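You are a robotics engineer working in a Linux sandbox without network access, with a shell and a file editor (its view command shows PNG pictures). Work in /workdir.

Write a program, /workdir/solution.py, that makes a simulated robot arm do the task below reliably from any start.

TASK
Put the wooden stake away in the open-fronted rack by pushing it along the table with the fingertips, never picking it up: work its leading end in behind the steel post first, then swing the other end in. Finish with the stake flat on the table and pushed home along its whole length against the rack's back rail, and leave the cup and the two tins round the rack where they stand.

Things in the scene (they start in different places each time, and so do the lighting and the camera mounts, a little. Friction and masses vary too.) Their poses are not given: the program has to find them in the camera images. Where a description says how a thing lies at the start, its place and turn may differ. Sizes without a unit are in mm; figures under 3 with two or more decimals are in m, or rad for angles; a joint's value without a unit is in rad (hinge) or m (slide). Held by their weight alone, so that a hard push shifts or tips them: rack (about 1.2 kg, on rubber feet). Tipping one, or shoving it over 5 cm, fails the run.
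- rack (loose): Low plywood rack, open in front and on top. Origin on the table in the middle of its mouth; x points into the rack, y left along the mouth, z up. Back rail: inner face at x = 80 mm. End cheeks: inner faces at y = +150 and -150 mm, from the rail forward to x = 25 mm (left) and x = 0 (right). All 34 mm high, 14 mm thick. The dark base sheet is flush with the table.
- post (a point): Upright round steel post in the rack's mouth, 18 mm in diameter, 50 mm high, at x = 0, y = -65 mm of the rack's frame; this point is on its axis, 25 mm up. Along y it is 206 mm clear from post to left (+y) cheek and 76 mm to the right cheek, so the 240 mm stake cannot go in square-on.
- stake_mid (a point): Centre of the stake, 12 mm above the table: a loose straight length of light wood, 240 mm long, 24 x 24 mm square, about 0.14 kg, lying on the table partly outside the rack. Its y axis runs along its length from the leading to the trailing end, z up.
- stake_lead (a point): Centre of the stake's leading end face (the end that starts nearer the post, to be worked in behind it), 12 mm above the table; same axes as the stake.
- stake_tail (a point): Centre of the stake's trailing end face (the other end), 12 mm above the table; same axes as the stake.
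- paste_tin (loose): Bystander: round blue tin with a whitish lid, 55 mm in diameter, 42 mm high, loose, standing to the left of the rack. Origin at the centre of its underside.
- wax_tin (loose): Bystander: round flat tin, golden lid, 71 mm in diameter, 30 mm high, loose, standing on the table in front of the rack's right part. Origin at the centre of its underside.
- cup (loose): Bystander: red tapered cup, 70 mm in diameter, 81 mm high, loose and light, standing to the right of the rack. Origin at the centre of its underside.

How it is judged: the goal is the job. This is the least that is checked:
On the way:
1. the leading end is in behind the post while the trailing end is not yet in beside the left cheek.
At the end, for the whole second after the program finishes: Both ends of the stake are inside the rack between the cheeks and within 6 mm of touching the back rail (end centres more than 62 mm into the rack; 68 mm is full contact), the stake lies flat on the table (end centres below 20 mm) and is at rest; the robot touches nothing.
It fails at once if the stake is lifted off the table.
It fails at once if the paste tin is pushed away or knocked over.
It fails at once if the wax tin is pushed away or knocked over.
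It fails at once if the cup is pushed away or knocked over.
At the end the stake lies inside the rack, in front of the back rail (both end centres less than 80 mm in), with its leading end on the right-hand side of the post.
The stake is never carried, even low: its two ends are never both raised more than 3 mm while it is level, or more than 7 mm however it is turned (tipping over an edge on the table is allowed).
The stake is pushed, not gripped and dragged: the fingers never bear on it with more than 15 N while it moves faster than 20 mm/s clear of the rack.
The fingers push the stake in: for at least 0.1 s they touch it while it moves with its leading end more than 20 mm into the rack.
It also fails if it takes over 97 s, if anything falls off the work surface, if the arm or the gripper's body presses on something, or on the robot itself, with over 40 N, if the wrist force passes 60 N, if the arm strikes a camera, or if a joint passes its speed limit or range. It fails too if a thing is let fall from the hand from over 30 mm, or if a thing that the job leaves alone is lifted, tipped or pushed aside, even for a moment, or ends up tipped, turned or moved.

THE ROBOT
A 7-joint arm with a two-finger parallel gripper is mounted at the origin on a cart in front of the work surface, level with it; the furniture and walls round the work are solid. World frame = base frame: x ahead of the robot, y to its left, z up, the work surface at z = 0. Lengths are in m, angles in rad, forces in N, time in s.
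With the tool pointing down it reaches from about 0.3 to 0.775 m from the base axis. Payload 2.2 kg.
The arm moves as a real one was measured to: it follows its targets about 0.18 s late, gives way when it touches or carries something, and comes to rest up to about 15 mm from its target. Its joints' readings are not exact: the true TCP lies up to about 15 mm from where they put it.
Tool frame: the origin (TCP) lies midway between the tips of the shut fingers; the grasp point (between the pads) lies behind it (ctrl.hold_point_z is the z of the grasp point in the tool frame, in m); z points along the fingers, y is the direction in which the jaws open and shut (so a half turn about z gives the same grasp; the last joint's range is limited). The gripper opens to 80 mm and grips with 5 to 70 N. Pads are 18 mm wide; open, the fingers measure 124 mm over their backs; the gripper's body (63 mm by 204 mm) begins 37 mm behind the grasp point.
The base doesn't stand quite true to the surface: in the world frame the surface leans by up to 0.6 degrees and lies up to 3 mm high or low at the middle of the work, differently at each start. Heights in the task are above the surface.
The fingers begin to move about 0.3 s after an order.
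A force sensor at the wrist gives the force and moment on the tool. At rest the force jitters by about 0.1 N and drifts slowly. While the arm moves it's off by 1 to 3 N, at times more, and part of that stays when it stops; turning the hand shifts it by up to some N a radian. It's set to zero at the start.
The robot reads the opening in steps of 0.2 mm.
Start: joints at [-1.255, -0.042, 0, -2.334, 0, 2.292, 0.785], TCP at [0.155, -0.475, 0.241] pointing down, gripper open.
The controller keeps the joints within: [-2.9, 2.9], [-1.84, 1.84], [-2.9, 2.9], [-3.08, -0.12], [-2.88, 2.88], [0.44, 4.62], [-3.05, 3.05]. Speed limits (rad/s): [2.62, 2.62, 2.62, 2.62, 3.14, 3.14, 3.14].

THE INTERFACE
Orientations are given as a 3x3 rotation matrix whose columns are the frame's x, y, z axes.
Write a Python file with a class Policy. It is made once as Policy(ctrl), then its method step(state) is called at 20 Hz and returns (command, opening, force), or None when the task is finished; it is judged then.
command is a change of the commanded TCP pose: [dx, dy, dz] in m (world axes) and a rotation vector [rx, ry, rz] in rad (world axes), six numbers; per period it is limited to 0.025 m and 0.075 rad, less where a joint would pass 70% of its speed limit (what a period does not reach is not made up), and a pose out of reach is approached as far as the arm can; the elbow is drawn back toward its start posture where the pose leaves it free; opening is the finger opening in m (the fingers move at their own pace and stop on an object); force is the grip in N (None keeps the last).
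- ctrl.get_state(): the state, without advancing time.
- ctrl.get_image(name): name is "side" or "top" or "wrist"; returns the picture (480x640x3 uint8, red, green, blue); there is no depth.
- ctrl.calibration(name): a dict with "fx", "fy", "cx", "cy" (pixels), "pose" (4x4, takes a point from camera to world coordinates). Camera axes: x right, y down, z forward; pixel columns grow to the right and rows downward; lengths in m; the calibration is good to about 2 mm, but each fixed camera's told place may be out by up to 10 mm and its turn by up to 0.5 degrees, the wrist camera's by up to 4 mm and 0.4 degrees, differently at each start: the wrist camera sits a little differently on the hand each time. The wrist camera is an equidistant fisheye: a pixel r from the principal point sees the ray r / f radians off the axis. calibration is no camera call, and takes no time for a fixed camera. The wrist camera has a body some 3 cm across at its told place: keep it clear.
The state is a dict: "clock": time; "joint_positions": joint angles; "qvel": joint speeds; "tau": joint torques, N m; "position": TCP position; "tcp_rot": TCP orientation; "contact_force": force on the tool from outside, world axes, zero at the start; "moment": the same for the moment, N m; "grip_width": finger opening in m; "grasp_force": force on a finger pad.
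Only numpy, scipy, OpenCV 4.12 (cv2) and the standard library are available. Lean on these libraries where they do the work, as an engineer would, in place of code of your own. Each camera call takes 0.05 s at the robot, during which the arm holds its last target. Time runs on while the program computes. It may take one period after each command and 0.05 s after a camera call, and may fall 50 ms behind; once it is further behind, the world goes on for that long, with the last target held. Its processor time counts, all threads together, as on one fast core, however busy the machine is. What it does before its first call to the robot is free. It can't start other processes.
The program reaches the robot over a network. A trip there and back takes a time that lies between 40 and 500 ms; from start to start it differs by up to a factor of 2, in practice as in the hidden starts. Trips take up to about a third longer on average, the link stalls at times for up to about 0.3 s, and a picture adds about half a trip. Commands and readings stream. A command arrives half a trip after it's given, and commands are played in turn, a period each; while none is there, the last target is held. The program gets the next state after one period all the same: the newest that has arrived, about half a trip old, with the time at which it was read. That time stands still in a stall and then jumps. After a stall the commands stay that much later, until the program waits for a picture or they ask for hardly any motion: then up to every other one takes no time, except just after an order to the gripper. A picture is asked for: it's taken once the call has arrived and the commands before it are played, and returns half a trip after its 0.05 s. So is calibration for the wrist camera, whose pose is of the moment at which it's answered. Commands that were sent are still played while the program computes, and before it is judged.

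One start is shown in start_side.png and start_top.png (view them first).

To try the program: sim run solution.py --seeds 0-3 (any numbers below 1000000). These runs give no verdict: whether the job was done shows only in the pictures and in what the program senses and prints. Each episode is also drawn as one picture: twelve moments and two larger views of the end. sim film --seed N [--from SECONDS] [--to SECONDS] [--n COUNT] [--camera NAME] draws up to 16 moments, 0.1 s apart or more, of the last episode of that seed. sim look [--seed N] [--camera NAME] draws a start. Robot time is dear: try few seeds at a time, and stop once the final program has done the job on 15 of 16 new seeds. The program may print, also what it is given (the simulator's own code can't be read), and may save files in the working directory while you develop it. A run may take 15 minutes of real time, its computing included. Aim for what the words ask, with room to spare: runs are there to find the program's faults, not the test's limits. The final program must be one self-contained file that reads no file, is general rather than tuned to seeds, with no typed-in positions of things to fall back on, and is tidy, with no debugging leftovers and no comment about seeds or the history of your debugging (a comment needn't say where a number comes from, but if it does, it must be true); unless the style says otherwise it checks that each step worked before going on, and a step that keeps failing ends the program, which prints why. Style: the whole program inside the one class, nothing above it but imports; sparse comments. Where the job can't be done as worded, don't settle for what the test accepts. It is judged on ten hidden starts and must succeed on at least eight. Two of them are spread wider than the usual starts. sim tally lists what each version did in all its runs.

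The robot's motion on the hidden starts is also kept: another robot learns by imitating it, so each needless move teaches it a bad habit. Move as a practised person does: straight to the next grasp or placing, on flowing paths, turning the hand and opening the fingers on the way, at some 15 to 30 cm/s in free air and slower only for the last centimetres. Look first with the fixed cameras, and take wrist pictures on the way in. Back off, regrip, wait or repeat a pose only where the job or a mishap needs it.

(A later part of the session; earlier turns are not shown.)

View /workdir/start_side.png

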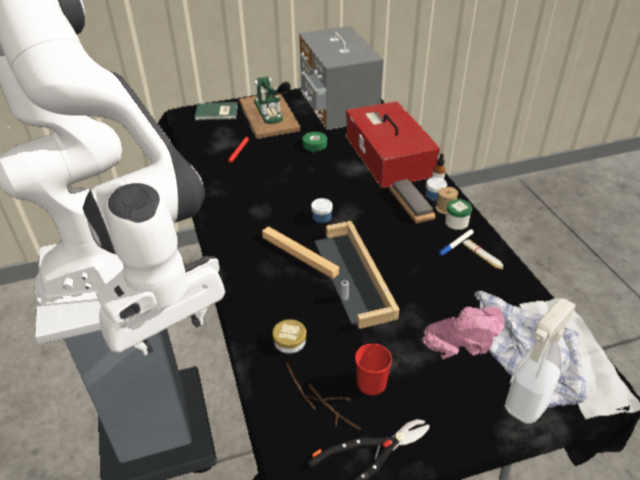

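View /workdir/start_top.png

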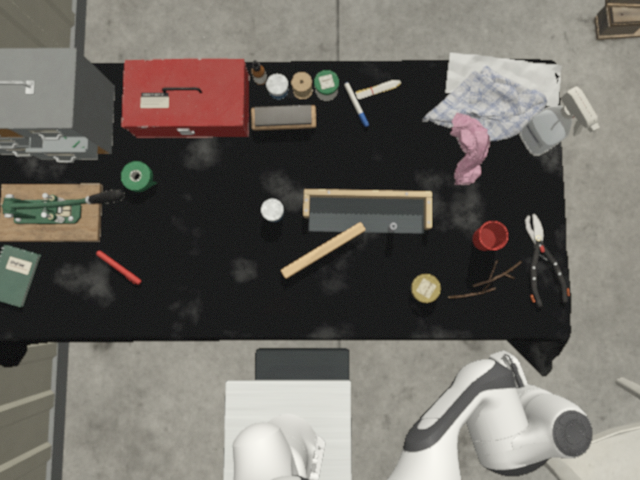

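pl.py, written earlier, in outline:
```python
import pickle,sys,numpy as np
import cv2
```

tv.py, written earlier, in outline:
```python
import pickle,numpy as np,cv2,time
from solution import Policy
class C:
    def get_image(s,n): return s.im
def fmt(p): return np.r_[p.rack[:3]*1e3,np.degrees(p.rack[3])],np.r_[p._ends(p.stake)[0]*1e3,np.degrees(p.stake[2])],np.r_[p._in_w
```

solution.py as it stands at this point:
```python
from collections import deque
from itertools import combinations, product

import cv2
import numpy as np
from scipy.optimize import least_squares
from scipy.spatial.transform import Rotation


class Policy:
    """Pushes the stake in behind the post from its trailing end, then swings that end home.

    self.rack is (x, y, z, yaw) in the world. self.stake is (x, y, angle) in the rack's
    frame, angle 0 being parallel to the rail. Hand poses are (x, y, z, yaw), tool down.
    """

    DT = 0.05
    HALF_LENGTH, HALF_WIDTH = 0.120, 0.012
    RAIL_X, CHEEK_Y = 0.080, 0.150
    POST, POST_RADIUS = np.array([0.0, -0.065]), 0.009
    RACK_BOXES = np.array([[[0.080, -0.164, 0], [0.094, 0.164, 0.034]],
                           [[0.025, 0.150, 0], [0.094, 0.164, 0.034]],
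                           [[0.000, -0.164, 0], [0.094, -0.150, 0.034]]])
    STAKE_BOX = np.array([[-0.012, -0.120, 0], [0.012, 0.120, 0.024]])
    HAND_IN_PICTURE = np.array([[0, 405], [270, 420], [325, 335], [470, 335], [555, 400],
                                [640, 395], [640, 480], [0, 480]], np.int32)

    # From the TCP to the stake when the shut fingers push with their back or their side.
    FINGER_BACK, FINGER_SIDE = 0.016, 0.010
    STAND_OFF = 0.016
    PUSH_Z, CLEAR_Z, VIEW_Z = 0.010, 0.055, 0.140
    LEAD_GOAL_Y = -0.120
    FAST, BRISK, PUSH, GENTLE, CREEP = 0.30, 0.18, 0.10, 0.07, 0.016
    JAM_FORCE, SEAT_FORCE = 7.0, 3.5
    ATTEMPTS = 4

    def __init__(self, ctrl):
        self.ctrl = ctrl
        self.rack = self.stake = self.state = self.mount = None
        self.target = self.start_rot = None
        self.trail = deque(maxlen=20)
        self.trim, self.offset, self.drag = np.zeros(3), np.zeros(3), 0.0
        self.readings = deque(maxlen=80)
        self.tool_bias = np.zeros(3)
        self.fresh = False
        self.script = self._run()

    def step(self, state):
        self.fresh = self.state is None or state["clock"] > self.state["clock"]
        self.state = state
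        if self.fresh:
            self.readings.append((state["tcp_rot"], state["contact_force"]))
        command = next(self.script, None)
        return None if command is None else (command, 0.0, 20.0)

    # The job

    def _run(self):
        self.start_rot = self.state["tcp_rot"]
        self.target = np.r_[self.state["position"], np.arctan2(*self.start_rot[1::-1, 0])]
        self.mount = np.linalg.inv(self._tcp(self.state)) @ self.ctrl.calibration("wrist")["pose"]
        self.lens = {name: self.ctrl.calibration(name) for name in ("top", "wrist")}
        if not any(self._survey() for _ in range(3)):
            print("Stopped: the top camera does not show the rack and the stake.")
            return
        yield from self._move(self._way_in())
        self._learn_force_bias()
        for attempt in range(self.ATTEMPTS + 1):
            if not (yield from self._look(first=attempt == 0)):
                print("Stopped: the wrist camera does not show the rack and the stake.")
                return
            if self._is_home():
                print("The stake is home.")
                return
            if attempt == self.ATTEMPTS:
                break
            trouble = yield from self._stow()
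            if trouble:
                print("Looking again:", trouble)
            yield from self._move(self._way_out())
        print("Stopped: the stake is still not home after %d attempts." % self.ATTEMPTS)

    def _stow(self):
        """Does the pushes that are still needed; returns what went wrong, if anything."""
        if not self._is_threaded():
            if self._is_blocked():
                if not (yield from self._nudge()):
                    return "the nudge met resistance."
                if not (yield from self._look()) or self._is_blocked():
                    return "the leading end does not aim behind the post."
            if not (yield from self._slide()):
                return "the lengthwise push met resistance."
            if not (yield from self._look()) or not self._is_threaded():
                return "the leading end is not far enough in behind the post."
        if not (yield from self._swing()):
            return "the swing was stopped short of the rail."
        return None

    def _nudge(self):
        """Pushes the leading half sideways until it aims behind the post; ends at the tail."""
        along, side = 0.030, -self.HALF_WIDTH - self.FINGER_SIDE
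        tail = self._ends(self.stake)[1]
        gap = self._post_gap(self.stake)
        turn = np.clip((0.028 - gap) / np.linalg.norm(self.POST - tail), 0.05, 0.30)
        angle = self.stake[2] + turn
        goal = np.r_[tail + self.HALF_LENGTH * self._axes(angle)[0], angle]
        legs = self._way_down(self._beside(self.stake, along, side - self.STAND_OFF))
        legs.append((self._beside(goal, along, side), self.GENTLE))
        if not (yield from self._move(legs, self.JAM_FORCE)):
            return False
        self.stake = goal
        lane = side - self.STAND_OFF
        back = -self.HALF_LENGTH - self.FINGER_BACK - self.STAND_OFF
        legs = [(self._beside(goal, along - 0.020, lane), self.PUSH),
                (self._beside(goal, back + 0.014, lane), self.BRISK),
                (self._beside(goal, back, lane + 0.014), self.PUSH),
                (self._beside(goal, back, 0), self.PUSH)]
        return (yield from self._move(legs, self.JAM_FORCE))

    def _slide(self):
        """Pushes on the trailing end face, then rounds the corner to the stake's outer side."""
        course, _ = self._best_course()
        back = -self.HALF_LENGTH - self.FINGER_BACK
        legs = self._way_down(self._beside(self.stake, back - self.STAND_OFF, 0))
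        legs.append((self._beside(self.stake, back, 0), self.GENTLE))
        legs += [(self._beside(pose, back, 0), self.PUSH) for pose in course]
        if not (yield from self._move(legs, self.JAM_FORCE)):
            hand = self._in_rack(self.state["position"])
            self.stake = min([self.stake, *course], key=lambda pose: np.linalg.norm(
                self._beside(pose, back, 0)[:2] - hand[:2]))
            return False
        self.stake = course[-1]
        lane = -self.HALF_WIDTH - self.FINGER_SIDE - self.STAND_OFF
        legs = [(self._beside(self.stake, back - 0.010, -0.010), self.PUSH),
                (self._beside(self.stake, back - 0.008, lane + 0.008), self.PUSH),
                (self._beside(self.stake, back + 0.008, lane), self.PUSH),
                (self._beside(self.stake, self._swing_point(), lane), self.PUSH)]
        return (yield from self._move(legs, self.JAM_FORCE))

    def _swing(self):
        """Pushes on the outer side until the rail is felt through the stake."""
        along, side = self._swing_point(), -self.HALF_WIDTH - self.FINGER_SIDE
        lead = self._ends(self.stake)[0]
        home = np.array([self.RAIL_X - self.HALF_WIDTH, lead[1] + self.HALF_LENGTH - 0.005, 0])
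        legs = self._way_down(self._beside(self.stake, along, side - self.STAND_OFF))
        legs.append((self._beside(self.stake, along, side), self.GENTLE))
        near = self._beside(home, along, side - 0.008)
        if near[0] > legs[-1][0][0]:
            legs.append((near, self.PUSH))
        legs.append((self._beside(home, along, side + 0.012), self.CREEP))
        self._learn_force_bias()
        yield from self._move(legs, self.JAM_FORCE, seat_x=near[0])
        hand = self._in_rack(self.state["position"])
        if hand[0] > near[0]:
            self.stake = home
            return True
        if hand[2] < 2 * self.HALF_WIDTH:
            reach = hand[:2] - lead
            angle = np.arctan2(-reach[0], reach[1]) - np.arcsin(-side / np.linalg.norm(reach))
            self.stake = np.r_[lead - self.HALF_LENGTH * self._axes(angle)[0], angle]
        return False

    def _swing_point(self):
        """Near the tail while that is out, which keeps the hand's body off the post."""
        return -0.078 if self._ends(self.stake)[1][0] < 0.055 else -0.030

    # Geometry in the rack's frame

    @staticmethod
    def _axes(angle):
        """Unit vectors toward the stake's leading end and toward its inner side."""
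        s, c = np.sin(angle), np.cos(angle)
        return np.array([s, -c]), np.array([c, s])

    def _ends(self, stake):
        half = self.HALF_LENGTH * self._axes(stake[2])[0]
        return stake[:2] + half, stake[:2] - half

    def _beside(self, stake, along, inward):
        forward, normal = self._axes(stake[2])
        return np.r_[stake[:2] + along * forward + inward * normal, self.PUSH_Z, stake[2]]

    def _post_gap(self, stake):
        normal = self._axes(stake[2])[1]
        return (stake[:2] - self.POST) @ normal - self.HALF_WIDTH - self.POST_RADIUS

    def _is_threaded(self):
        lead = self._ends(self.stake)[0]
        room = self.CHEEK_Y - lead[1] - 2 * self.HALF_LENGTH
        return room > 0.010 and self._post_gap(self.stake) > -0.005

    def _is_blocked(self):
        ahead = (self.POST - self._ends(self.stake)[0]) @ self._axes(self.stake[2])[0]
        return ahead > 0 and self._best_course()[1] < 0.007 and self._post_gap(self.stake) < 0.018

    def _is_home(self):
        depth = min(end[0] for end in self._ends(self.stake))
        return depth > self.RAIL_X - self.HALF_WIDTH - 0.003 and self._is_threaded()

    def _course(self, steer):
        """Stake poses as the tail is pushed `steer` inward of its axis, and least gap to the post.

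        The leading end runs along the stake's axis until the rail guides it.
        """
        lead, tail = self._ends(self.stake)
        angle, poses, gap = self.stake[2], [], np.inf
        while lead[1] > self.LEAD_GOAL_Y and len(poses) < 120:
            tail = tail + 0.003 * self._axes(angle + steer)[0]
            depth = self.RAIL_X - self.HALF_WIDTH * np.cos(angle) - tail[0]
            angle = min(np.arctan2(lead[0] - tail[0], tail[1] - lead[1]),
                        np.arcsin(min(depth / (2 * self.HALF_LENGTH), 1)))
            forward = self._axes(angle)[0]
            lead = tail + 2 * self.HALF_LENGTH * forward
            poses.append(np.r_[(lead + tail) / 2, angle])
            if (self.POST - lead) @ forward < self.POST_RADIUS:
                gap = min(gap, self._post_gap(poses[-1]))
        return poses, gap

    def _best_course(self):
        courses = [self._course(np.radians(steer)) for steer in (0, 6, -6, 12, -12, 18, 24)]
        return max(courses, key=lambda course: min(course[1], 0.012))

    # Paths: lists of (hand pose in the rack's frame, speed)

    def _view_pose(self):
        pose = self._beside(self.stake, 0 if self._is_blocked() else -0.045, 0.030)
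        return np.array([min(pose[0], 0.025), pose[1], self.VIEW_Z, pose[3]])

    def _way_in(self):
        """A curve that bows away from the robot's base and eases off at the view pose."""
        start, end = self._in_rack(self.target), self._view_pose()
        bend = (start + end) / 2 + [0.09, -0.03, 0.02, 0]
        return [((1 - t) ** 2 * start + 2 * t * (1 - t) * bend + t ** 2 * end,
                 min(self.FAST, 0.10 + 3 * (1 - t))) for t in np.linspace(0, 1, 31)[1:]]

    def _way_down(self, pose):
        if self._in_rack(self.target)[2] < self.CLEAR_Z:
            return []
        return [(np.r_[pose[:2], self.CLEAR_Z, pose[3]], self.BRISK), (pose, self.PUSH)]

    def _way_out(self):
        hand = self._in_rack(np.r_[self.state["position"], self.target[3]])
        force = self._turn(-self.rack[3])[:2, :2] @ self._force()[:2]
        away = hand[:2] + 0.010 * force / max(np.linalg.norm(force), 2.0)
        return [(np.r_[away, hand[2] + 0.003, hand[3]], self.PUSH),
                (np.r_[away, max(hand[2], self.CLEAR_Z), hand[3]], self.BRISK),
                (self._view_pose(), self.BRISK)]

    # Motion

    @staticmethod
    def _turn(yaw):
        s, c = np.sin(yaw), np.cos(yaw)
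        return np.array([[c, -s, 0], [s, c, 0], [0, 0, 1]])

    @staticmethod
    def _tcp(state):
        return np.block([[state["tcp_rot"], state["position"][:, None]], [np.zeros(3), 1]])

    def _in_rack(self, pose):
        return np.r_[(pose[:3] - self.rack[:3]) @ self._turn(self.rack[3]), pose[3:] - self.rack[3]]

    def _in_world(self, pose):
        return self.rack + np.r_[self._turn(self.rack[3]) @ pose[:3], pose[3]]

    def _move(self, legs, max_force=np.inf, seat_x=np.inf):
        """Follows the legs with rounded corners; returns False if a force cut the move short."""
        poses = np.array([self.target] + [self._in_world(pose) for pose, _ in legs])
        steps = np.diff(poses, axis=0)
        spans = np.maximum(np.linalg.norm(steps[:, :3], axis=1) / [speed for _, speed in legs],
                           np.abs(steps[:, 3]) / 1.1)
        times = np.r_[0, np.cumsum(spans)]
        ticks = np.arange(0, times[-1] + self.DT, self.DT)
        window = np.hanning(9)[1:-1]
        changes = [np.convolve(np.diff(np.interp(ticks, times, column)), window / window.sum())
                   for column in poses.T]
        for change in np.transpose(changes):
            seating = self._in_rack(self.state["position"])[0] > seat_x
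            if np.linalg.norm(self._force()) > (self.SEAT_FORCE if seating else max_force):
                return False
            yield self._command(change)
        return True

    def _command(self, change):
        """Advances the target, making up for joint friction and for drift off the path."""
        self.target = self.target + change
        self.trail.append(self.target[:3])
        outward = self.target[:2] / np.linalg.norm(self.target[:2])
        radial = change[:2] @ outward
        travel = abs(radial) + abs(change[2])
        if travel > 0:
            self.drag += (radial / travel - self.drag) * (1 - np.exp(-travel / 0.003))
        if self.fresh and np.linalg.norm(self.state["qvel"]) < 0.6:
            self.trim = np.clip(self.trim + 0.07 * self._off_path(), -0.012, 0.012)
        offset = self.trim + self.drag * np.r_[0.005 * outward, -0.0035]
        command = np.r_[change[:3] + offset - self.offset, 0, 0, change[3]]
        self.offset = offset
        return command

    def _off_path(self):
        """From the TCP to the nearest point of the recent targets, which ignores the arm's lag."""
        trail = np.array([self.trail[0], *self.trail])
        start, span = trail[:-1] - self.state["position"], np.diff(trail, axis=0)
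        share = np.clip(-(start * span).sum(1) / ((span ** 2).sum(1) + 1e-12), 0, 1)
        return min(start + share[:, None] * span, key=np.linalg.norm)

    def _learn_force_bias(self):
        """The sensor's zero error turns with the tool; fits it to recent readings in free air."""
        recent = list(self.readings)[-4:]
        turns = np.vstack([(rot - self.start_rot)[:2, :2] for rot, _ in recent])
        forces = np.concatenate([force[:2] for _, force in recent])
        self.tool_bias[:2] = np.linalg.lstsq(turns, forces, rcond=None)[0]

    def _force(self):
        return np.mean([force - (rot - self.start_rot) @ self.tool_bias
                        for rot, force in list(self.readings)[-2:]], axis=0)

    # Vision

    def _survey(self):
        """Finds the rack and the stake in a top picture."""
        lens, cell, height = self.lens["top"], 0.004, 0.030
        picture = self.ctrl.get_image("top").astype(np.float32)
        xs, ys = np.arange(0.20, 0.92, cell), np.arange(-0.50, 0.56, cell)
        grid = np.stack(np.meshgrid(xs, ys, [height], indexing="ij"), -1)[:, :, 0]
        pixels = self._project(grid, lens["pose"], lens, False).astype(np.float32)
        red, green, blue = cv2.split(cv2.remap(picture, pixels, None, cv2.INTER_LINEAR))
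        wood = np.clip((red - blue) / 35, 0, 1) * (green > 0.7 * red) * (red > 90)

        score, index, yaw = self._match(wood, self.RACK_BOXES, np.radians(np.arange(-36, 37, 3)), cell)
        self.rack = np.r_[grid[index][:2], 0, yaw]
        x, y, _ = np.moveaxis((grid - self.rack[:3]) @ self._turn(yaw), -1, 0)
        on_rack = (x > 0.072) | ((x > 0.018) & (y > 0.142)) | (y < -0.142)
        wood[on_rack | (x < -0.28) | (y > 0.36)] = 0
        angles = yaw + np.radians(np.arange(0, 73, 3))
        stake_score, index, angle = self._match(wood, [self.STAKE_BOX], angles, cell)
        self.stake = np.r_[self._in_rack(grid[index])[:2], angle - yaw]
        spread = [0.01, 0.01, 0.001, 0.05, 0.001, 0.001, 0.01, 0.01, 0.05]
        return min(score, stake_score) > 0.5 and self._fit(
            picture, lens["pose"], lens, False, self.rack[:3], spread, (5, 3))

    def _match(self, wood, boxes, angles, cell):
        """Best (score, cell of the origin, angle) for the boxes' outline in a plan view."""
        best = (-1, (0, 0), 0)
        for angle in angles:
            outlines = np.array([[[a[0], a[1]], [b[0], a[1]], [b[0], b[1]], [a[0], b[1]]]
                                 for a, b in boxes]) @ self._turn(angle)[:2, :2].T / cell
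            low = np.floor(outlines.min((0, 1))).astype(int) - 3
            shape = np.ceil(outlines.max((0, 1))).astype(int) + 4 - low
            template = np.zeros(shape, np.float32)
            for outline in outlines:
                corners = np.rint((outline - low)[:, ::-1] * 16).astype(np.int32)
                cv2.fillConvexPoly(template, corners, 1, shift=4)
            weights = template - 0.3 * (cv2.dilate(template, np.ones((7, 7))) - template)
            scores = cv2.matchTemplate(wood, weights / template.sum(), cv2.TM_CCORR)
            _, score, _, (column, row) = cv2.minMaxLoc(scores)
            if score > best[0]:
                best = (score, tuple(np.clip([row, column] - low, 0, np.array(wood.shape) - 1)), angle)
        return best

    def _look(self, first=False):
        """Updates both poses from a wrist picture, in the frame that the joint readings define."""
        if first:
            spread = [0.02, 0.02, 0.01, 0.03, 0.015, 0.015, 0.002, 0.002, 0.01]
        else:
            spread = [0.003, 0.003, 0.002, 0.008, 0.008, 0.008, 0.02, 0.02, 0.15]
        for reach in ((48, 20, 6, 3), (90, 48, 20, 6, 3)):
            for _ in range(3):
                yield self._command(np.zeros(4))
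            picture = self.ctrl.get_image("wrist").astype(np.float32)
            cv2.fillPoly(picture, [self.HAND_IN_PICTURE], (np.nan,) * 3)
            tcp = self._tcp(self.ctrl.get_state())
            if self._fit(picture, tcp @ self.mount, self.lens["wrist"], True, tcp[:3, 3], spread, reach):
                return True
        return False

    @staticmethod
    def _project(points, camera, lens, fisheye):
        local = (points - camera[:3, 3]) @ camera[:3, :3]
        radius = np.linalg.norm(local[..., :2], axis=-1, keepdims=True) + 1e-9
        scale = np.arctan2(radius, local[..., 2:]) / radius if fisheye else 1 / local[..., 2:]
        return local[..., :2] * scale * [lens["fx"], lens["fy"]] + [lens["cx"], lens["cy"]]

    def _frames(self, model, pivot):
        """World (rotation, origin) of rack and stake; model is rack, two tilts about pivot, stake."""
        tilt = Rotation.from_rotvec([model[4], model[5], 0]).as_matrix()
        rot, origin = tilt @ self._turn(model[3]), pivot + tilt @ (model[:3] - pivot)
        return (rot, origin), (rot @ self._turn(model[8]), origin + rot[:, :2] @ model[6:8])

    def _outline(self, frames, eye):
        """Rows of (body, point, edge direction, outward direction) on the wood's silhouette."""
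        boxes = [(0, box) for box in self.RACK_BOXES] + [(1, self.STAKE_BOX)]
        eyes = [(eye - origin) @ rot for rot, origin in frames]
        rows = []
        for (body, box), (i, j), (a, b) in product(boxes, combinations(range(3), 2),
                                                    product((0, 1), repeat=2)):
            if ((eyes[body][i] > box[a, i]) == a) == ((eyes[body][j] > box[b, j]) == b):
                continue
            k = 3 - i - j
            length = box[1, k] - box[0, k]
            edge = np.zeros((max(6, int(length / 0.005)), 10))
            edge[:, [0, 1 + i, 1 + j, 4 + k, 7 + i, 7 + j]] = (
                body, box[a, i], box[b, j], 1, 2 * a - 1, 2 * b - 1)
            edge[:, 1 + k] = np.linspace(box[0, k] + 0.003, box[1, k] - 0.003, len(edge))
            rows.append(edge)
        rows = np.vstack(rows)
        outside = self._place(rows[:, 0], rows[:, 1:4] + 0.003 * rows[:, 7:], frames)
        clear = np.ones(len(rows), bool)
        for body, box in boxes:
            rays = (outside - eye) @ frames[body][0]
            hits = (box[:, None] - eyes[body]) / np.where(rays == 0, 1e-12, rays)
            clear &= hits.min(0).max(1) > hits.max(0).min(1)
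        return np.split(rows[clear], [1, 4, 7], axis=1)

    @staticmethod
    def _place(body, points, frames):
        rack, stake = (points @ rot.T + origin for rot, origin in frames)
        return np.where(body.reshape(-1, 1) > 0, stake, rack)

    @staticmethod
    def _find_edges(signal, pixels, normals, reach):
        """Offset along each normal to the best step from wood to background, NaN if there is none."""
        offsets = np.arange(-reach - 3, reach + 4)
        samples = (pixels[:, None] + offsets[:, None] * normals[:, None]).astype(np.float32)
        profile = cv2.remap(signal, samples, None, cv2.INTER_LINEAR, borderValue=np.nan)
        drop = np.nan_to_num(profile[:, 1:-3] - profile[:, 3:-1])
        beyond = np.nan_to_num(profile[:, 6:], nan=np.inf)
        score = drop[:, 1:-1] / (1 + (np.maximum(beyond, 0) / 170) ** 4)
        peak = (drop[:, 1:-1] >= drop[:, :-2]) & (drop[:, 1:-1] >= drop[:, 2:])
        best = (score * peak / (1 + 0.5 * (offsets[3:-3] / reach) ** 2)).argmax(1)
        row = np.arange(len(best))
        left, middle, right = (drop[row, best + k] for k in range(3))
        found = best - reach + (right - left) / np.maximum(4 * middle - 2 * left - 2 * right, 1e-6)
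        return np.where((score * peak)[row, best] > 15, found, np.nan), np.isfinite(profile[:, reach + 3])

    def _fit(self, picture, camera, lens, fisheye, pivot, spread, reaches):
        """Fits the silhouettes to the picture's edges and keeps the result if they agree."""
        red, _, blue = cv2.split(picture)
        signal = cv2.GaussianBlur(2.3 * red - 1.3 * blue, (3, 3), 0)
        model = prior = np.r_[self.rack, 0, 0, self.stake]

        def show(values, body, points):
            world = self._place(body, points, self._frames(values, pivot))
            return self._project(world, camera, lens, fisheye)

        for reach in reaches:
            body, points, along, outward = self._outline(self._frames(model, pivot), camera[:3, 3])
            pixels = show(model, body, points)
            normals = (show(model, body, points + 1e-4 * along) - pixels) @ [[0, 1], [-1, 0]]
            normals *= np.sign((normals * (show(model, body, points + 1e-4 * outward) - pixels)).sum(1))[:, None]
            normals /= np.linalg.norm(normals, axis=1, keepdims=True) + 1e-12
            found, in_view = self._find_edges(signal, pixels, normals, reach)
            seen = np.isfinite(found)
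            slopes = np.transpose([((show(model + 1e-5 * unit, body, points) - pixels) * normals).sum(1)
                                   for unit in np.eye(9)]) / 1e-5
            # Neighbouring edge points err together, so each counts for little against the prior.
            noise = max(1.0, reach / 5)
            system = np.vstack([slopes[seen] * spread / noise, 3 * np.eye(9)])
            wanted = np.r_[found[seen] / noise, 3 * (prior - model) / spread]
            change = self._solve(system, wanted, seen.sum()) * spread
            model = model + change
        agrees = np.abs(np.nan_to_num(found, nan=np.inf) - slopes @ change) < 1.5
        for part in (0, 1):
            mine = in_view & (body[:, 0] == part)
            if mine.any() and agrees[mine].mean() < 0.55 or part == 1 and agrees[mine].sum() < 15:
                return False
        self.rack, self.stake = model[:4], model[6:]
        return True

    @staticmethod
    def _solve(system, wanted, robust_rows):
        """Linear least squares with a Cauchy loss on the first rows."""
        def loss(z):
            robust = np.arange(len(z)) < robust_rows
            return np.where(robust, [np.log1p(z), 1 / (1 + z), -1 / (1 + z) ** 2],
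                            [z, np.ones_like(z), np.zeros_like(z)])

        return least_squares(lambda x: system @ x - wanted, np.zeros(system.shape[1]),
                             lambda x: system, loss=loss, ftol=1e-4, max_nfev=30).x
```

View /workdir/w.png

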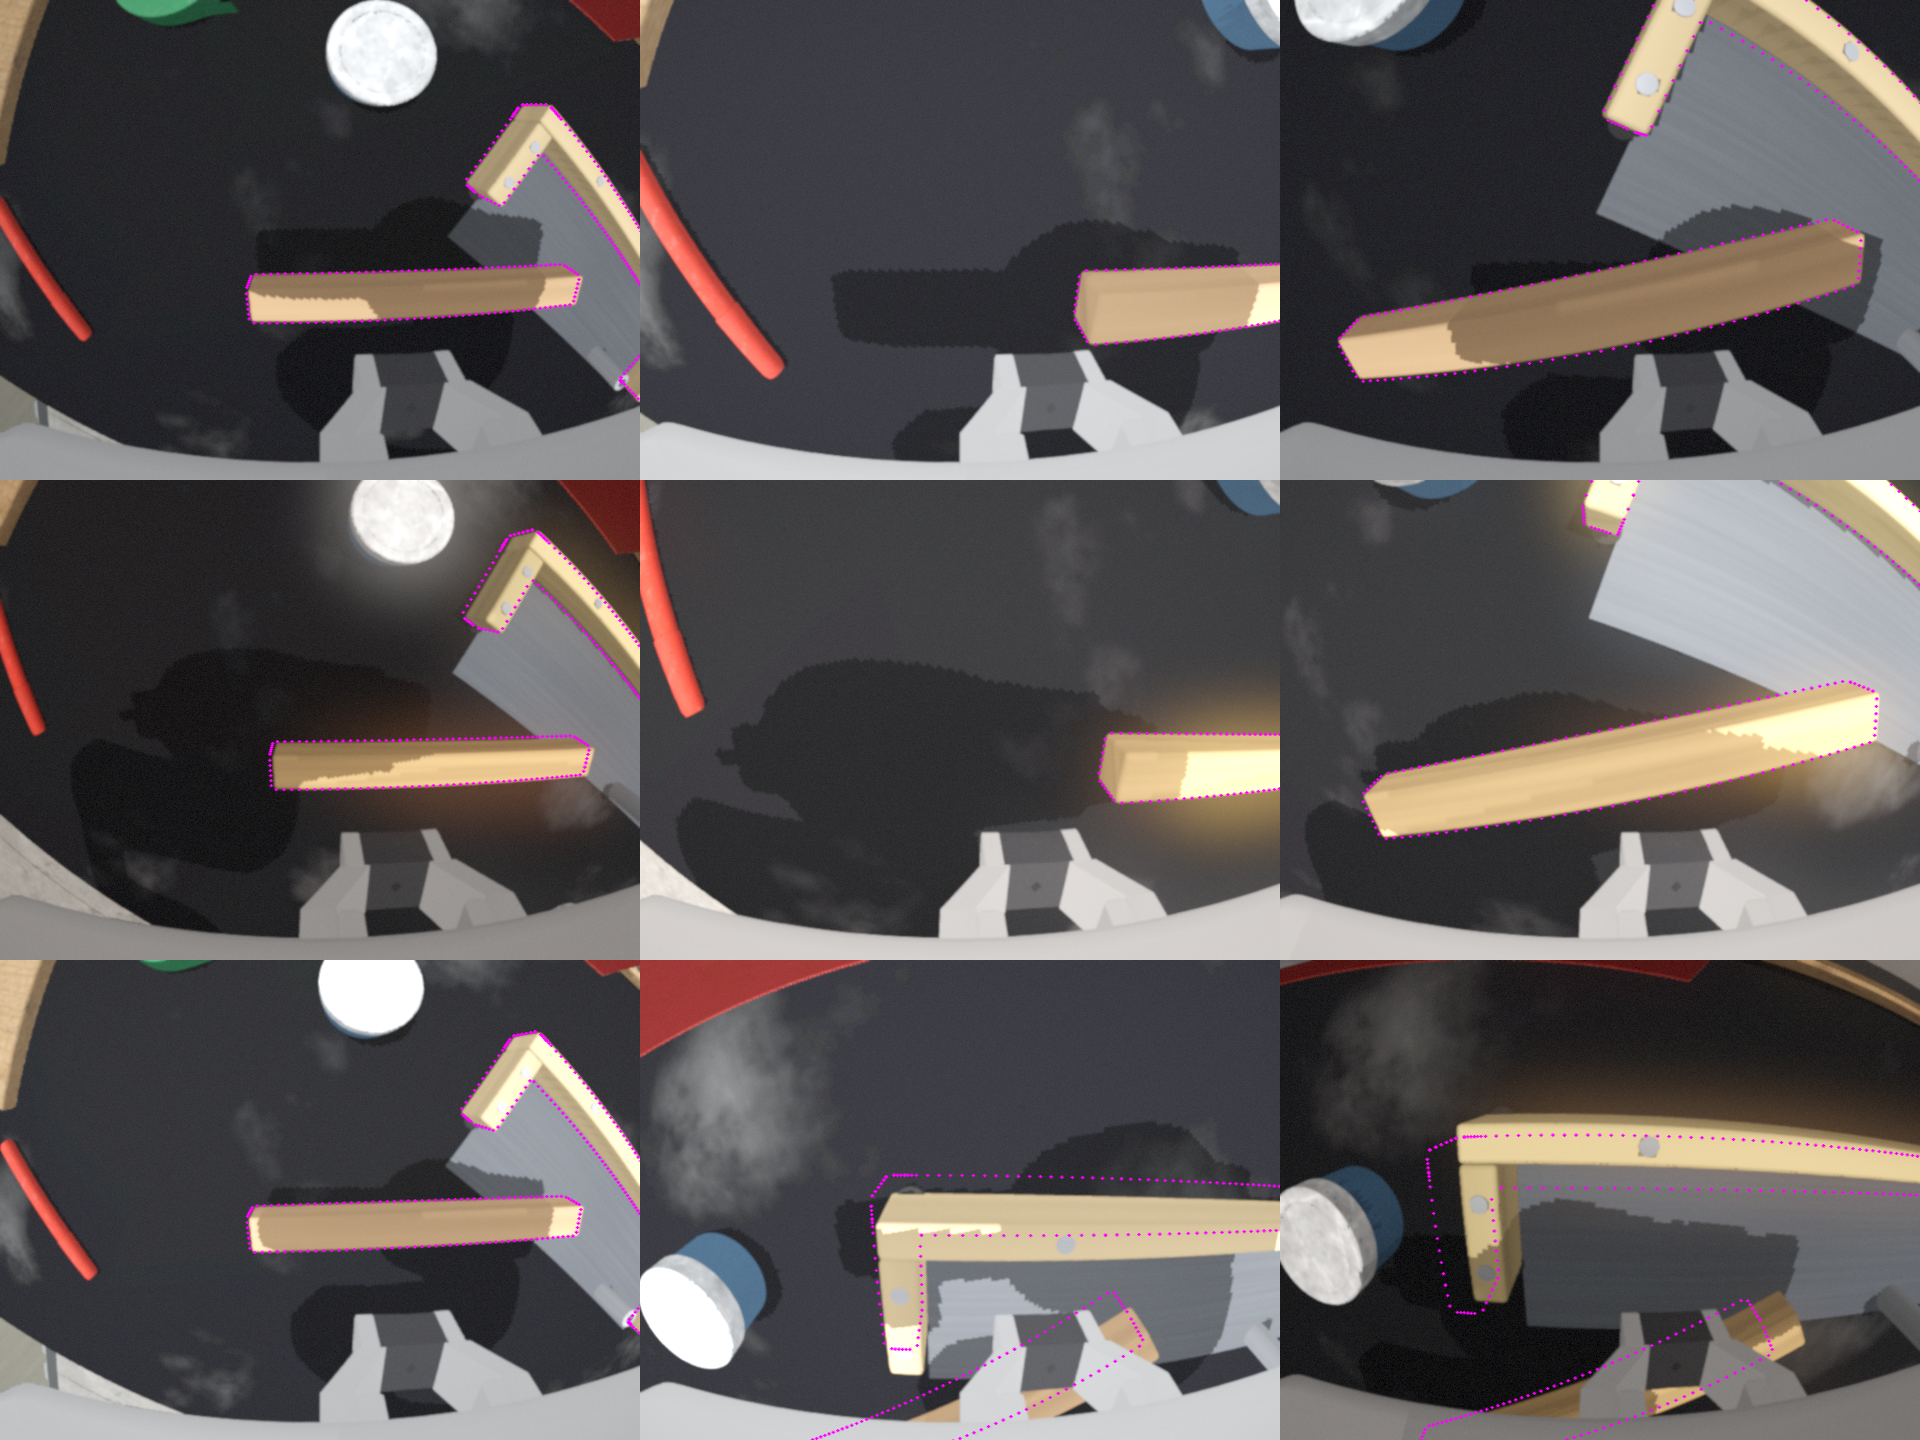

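```bash
cd /workdir; python3 - <<'E'
s=open('solution.py').read()
s=s.replace('''            for _ in range(3):
                yield self._command(np.zeros(4))
''','''            for _ in range(2):
                yield self._command(np.zeros(4))
''')
s=s.replace('''            tcp = self._tcp(self.ctrl.get_state())
''','''            # The arm is still settling, and the picture falls between the two readings.
            tcp = 0.3 * self._tcp(self.state) + 0.7 * self._tcp(self.ctrl.get_state())
''')
open('solution.py','w').write(s)
E
cat > devtail.py <<'E'

import pickle, os
Base = Policy
class Policy(Base):
    def __init__(s, c):
        s.log=[]; s.fits=[]; super().__init__(c)
    def step(s, st):
        r=super().step(st)
        if s.rack is not None: s.log.append(dict(st=st,target=s.target,rack=s.rack,F=s._force(),trim=s.trim))
        if r is None:
            k=len([f for f in os.listdir('data') if f.startswith('r')])
            pickle.dump(dict(log=s.log,fits=s.fits),open('data/r%d.pkl'%k,'wb')); print('log',k)
        return r
    def _fit(s,*a):
        r0,s0=s.rack,s.stake; ok=super()._fit(*a)
        f=lambda k:np.round(np.r_[s._ends(k)[0]*1e3,s._ends(k)[1]*1e3,np.degrees(k[2])],1).tolist()
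        s.fits.append(dict(im=np.nan_to_num(a[0]).astype('u1'),args=a[1:],r0=r0,s0=s0,r=s.rack,s=s.stake,ok=ok,t=s.state['clock']))
        print('%.1f'%s.state['clock'],ok,'rack',np.round(np.r_[s.rack[:3]*1e3,np.degrees(s.rack[3])],1).tolist(),'pred',f(s0),'seen',f(s.stake),'gap %.0f'%(s._post_gap(s.stake)*1e3))
        return ok
E
cat > show.py <<'E'
import pickle,sys,numpy as np,cv2
from pl import plot
from tv import draw,Policy
S=[];rows=[]
for k in sys.argv[1:]:
    d=pickle.load(open('data/r%s.pkl'%k,'rb')); L=d['log']; p=Policy(None); P=[]
    for l in L: p.rack=l['rack']; P.append(np.r_[p._in_rack(l['st']['position']),p._in_rack(l['target'])[:3]])
    P=np.array(P)*1e3; t=np.array([l['st']['clock'] for l in L]); F=np.array([l['F'] for l in L]); m=t>3.3
    S+=[('z '+k,t[m],np.clip(P[m][:,[2,5]],0,30)),('x',t[m],np.clip(P[m][:,[0,3]],0,70)),('F',t[m],F[m])]
    im=np.full((480,640,3),255,'u1'); g=lambda q:np.c_[420-q[:,1]*1.3,150-q[:,0]*1.3].astype('i4')
    for a,b in p.RACK_BOXES*1e3: cv2.rectangle(im,*map(tuple,g(np.array([a,b]))),(0,0,0))
    cv2.circle(im,tuple(g(p.POST[None]*1e3)[0]),12,(0,0,0))
    for f in d['fits'][1:]:
        u,n=p._axes(f['s'][2]); cv2.polylines(im,[g(1e3*np.array([f['s'][:2]+i*.12*u+j*.012*n for i,j in((1,1),(1,-1),(-1,-1),(-1,1))]))],True,(0,140,200),1,16)
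    cv2.polylines(im,[g(P[:,3:])],False,(0,160,0),1,16); cv2.polylines(im,[g(P)],False,(0,0,220),1,16)
    ims=[im]
    for f in d['fits'][1:][-3:]:
        p.rack,p.stake=f['r'],f['s']; ims.append(draw(p,f['im'],*f['args'][:3]))
    rows.append(np.hstack((ims+[im*0]*3)[:4]))
plot(S,'m.png',H=170); cv2.imwrite('w.png',cv2.resize(np.vstack(rows),None,fx=.78,fy=.78,interpolation=cv2.INTER_AREA))
E
cat solution.py devtail.py > dev.py; sim run dev.py --seeds 0-1; python3 show.py 0 1
```

View /workdir/w.png

View /workdir/m.png

```text
seed 0: ran (14.31 s)
  peaks (forces smoothed over 0.04 s; joint_speed as a share of its limit): {'wrist_N': 5.45, 'joint_speed': 0.22}
  printed:
    0.0 True rack [582.0, 19.4, 0.2, -11.5] pred [21.0, 39.6, -120.0, 233.8, 36.0] seen [23.6, 42.5, -119.2, 235.4, 36.5] gap 62
    3.8 True rack [578.5, 11.7, 9.2, -11.8] pred [23.6, 42.5, -119.2, 235.4, 36.5] seen [23.4, 42.0, -119.3, 235.0, 36.5] gap 61
    8.8 True rack [580.2, 11.4, 8.5, -11.9] pred [69.1, -121.7, -29.4, 97.1, 24.2] seen [64.3, -122.8, -27.5, 98.9, 22.5] gap 16
    12.7 True rack [577.1, 15.3, 8.7, -11.9] pred [68.0, -127.8, 68.0, 112.2, 0.0] seen [67.9, -131.3, 68.1, 108.7, -0.0] gap 47
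    The stake is home.
    log 0
seed 1: ran (13.87 s)
  peaks (forces smoothed over 0.04 s; joint_speed as a share of its limit): {'wrist_N': 5.31, 'joint_speed': 0.2}
  printed:
    0.0 True rack [644.2, 24.7, 0.1, 6.4] pred [-0.3, 11.0, -120.3, 218.9, 30.0] seen [-0.1, 14.6, -123.1, 220.7, 30.8] gap 20
    3.6 True rack [654.6, 7.8, 4.1, 5.8] pred [-0.1, 14.6, -123.1, 220.7, 30.8] seen [-1.3, 15.3, -124.4, 221.2, 30.9] gap 19
    8.4 True rack [657.8, 8.3, 3.1, 5.8] pred [69.5, -120.5, -46.1, 89.8, 28.8] seen [63.8, -116.7, -47.0, 96.2, 27.5] gap 12
    12.3 True rack [653.5, 10.4, 5.7, 5.5] pred [68.0, -121.7, 68.0, 118.3, 0.0] seen [68.7, -127.0, 68.8, 113.0, -0.0] gap 48
    The stake is home.
    log 1
seed 0 drawn, picture: /workdir/pics/film_6_0.png
seed 1 drawn, picture: /workdir/pics/film_6_1.png
2 run
```

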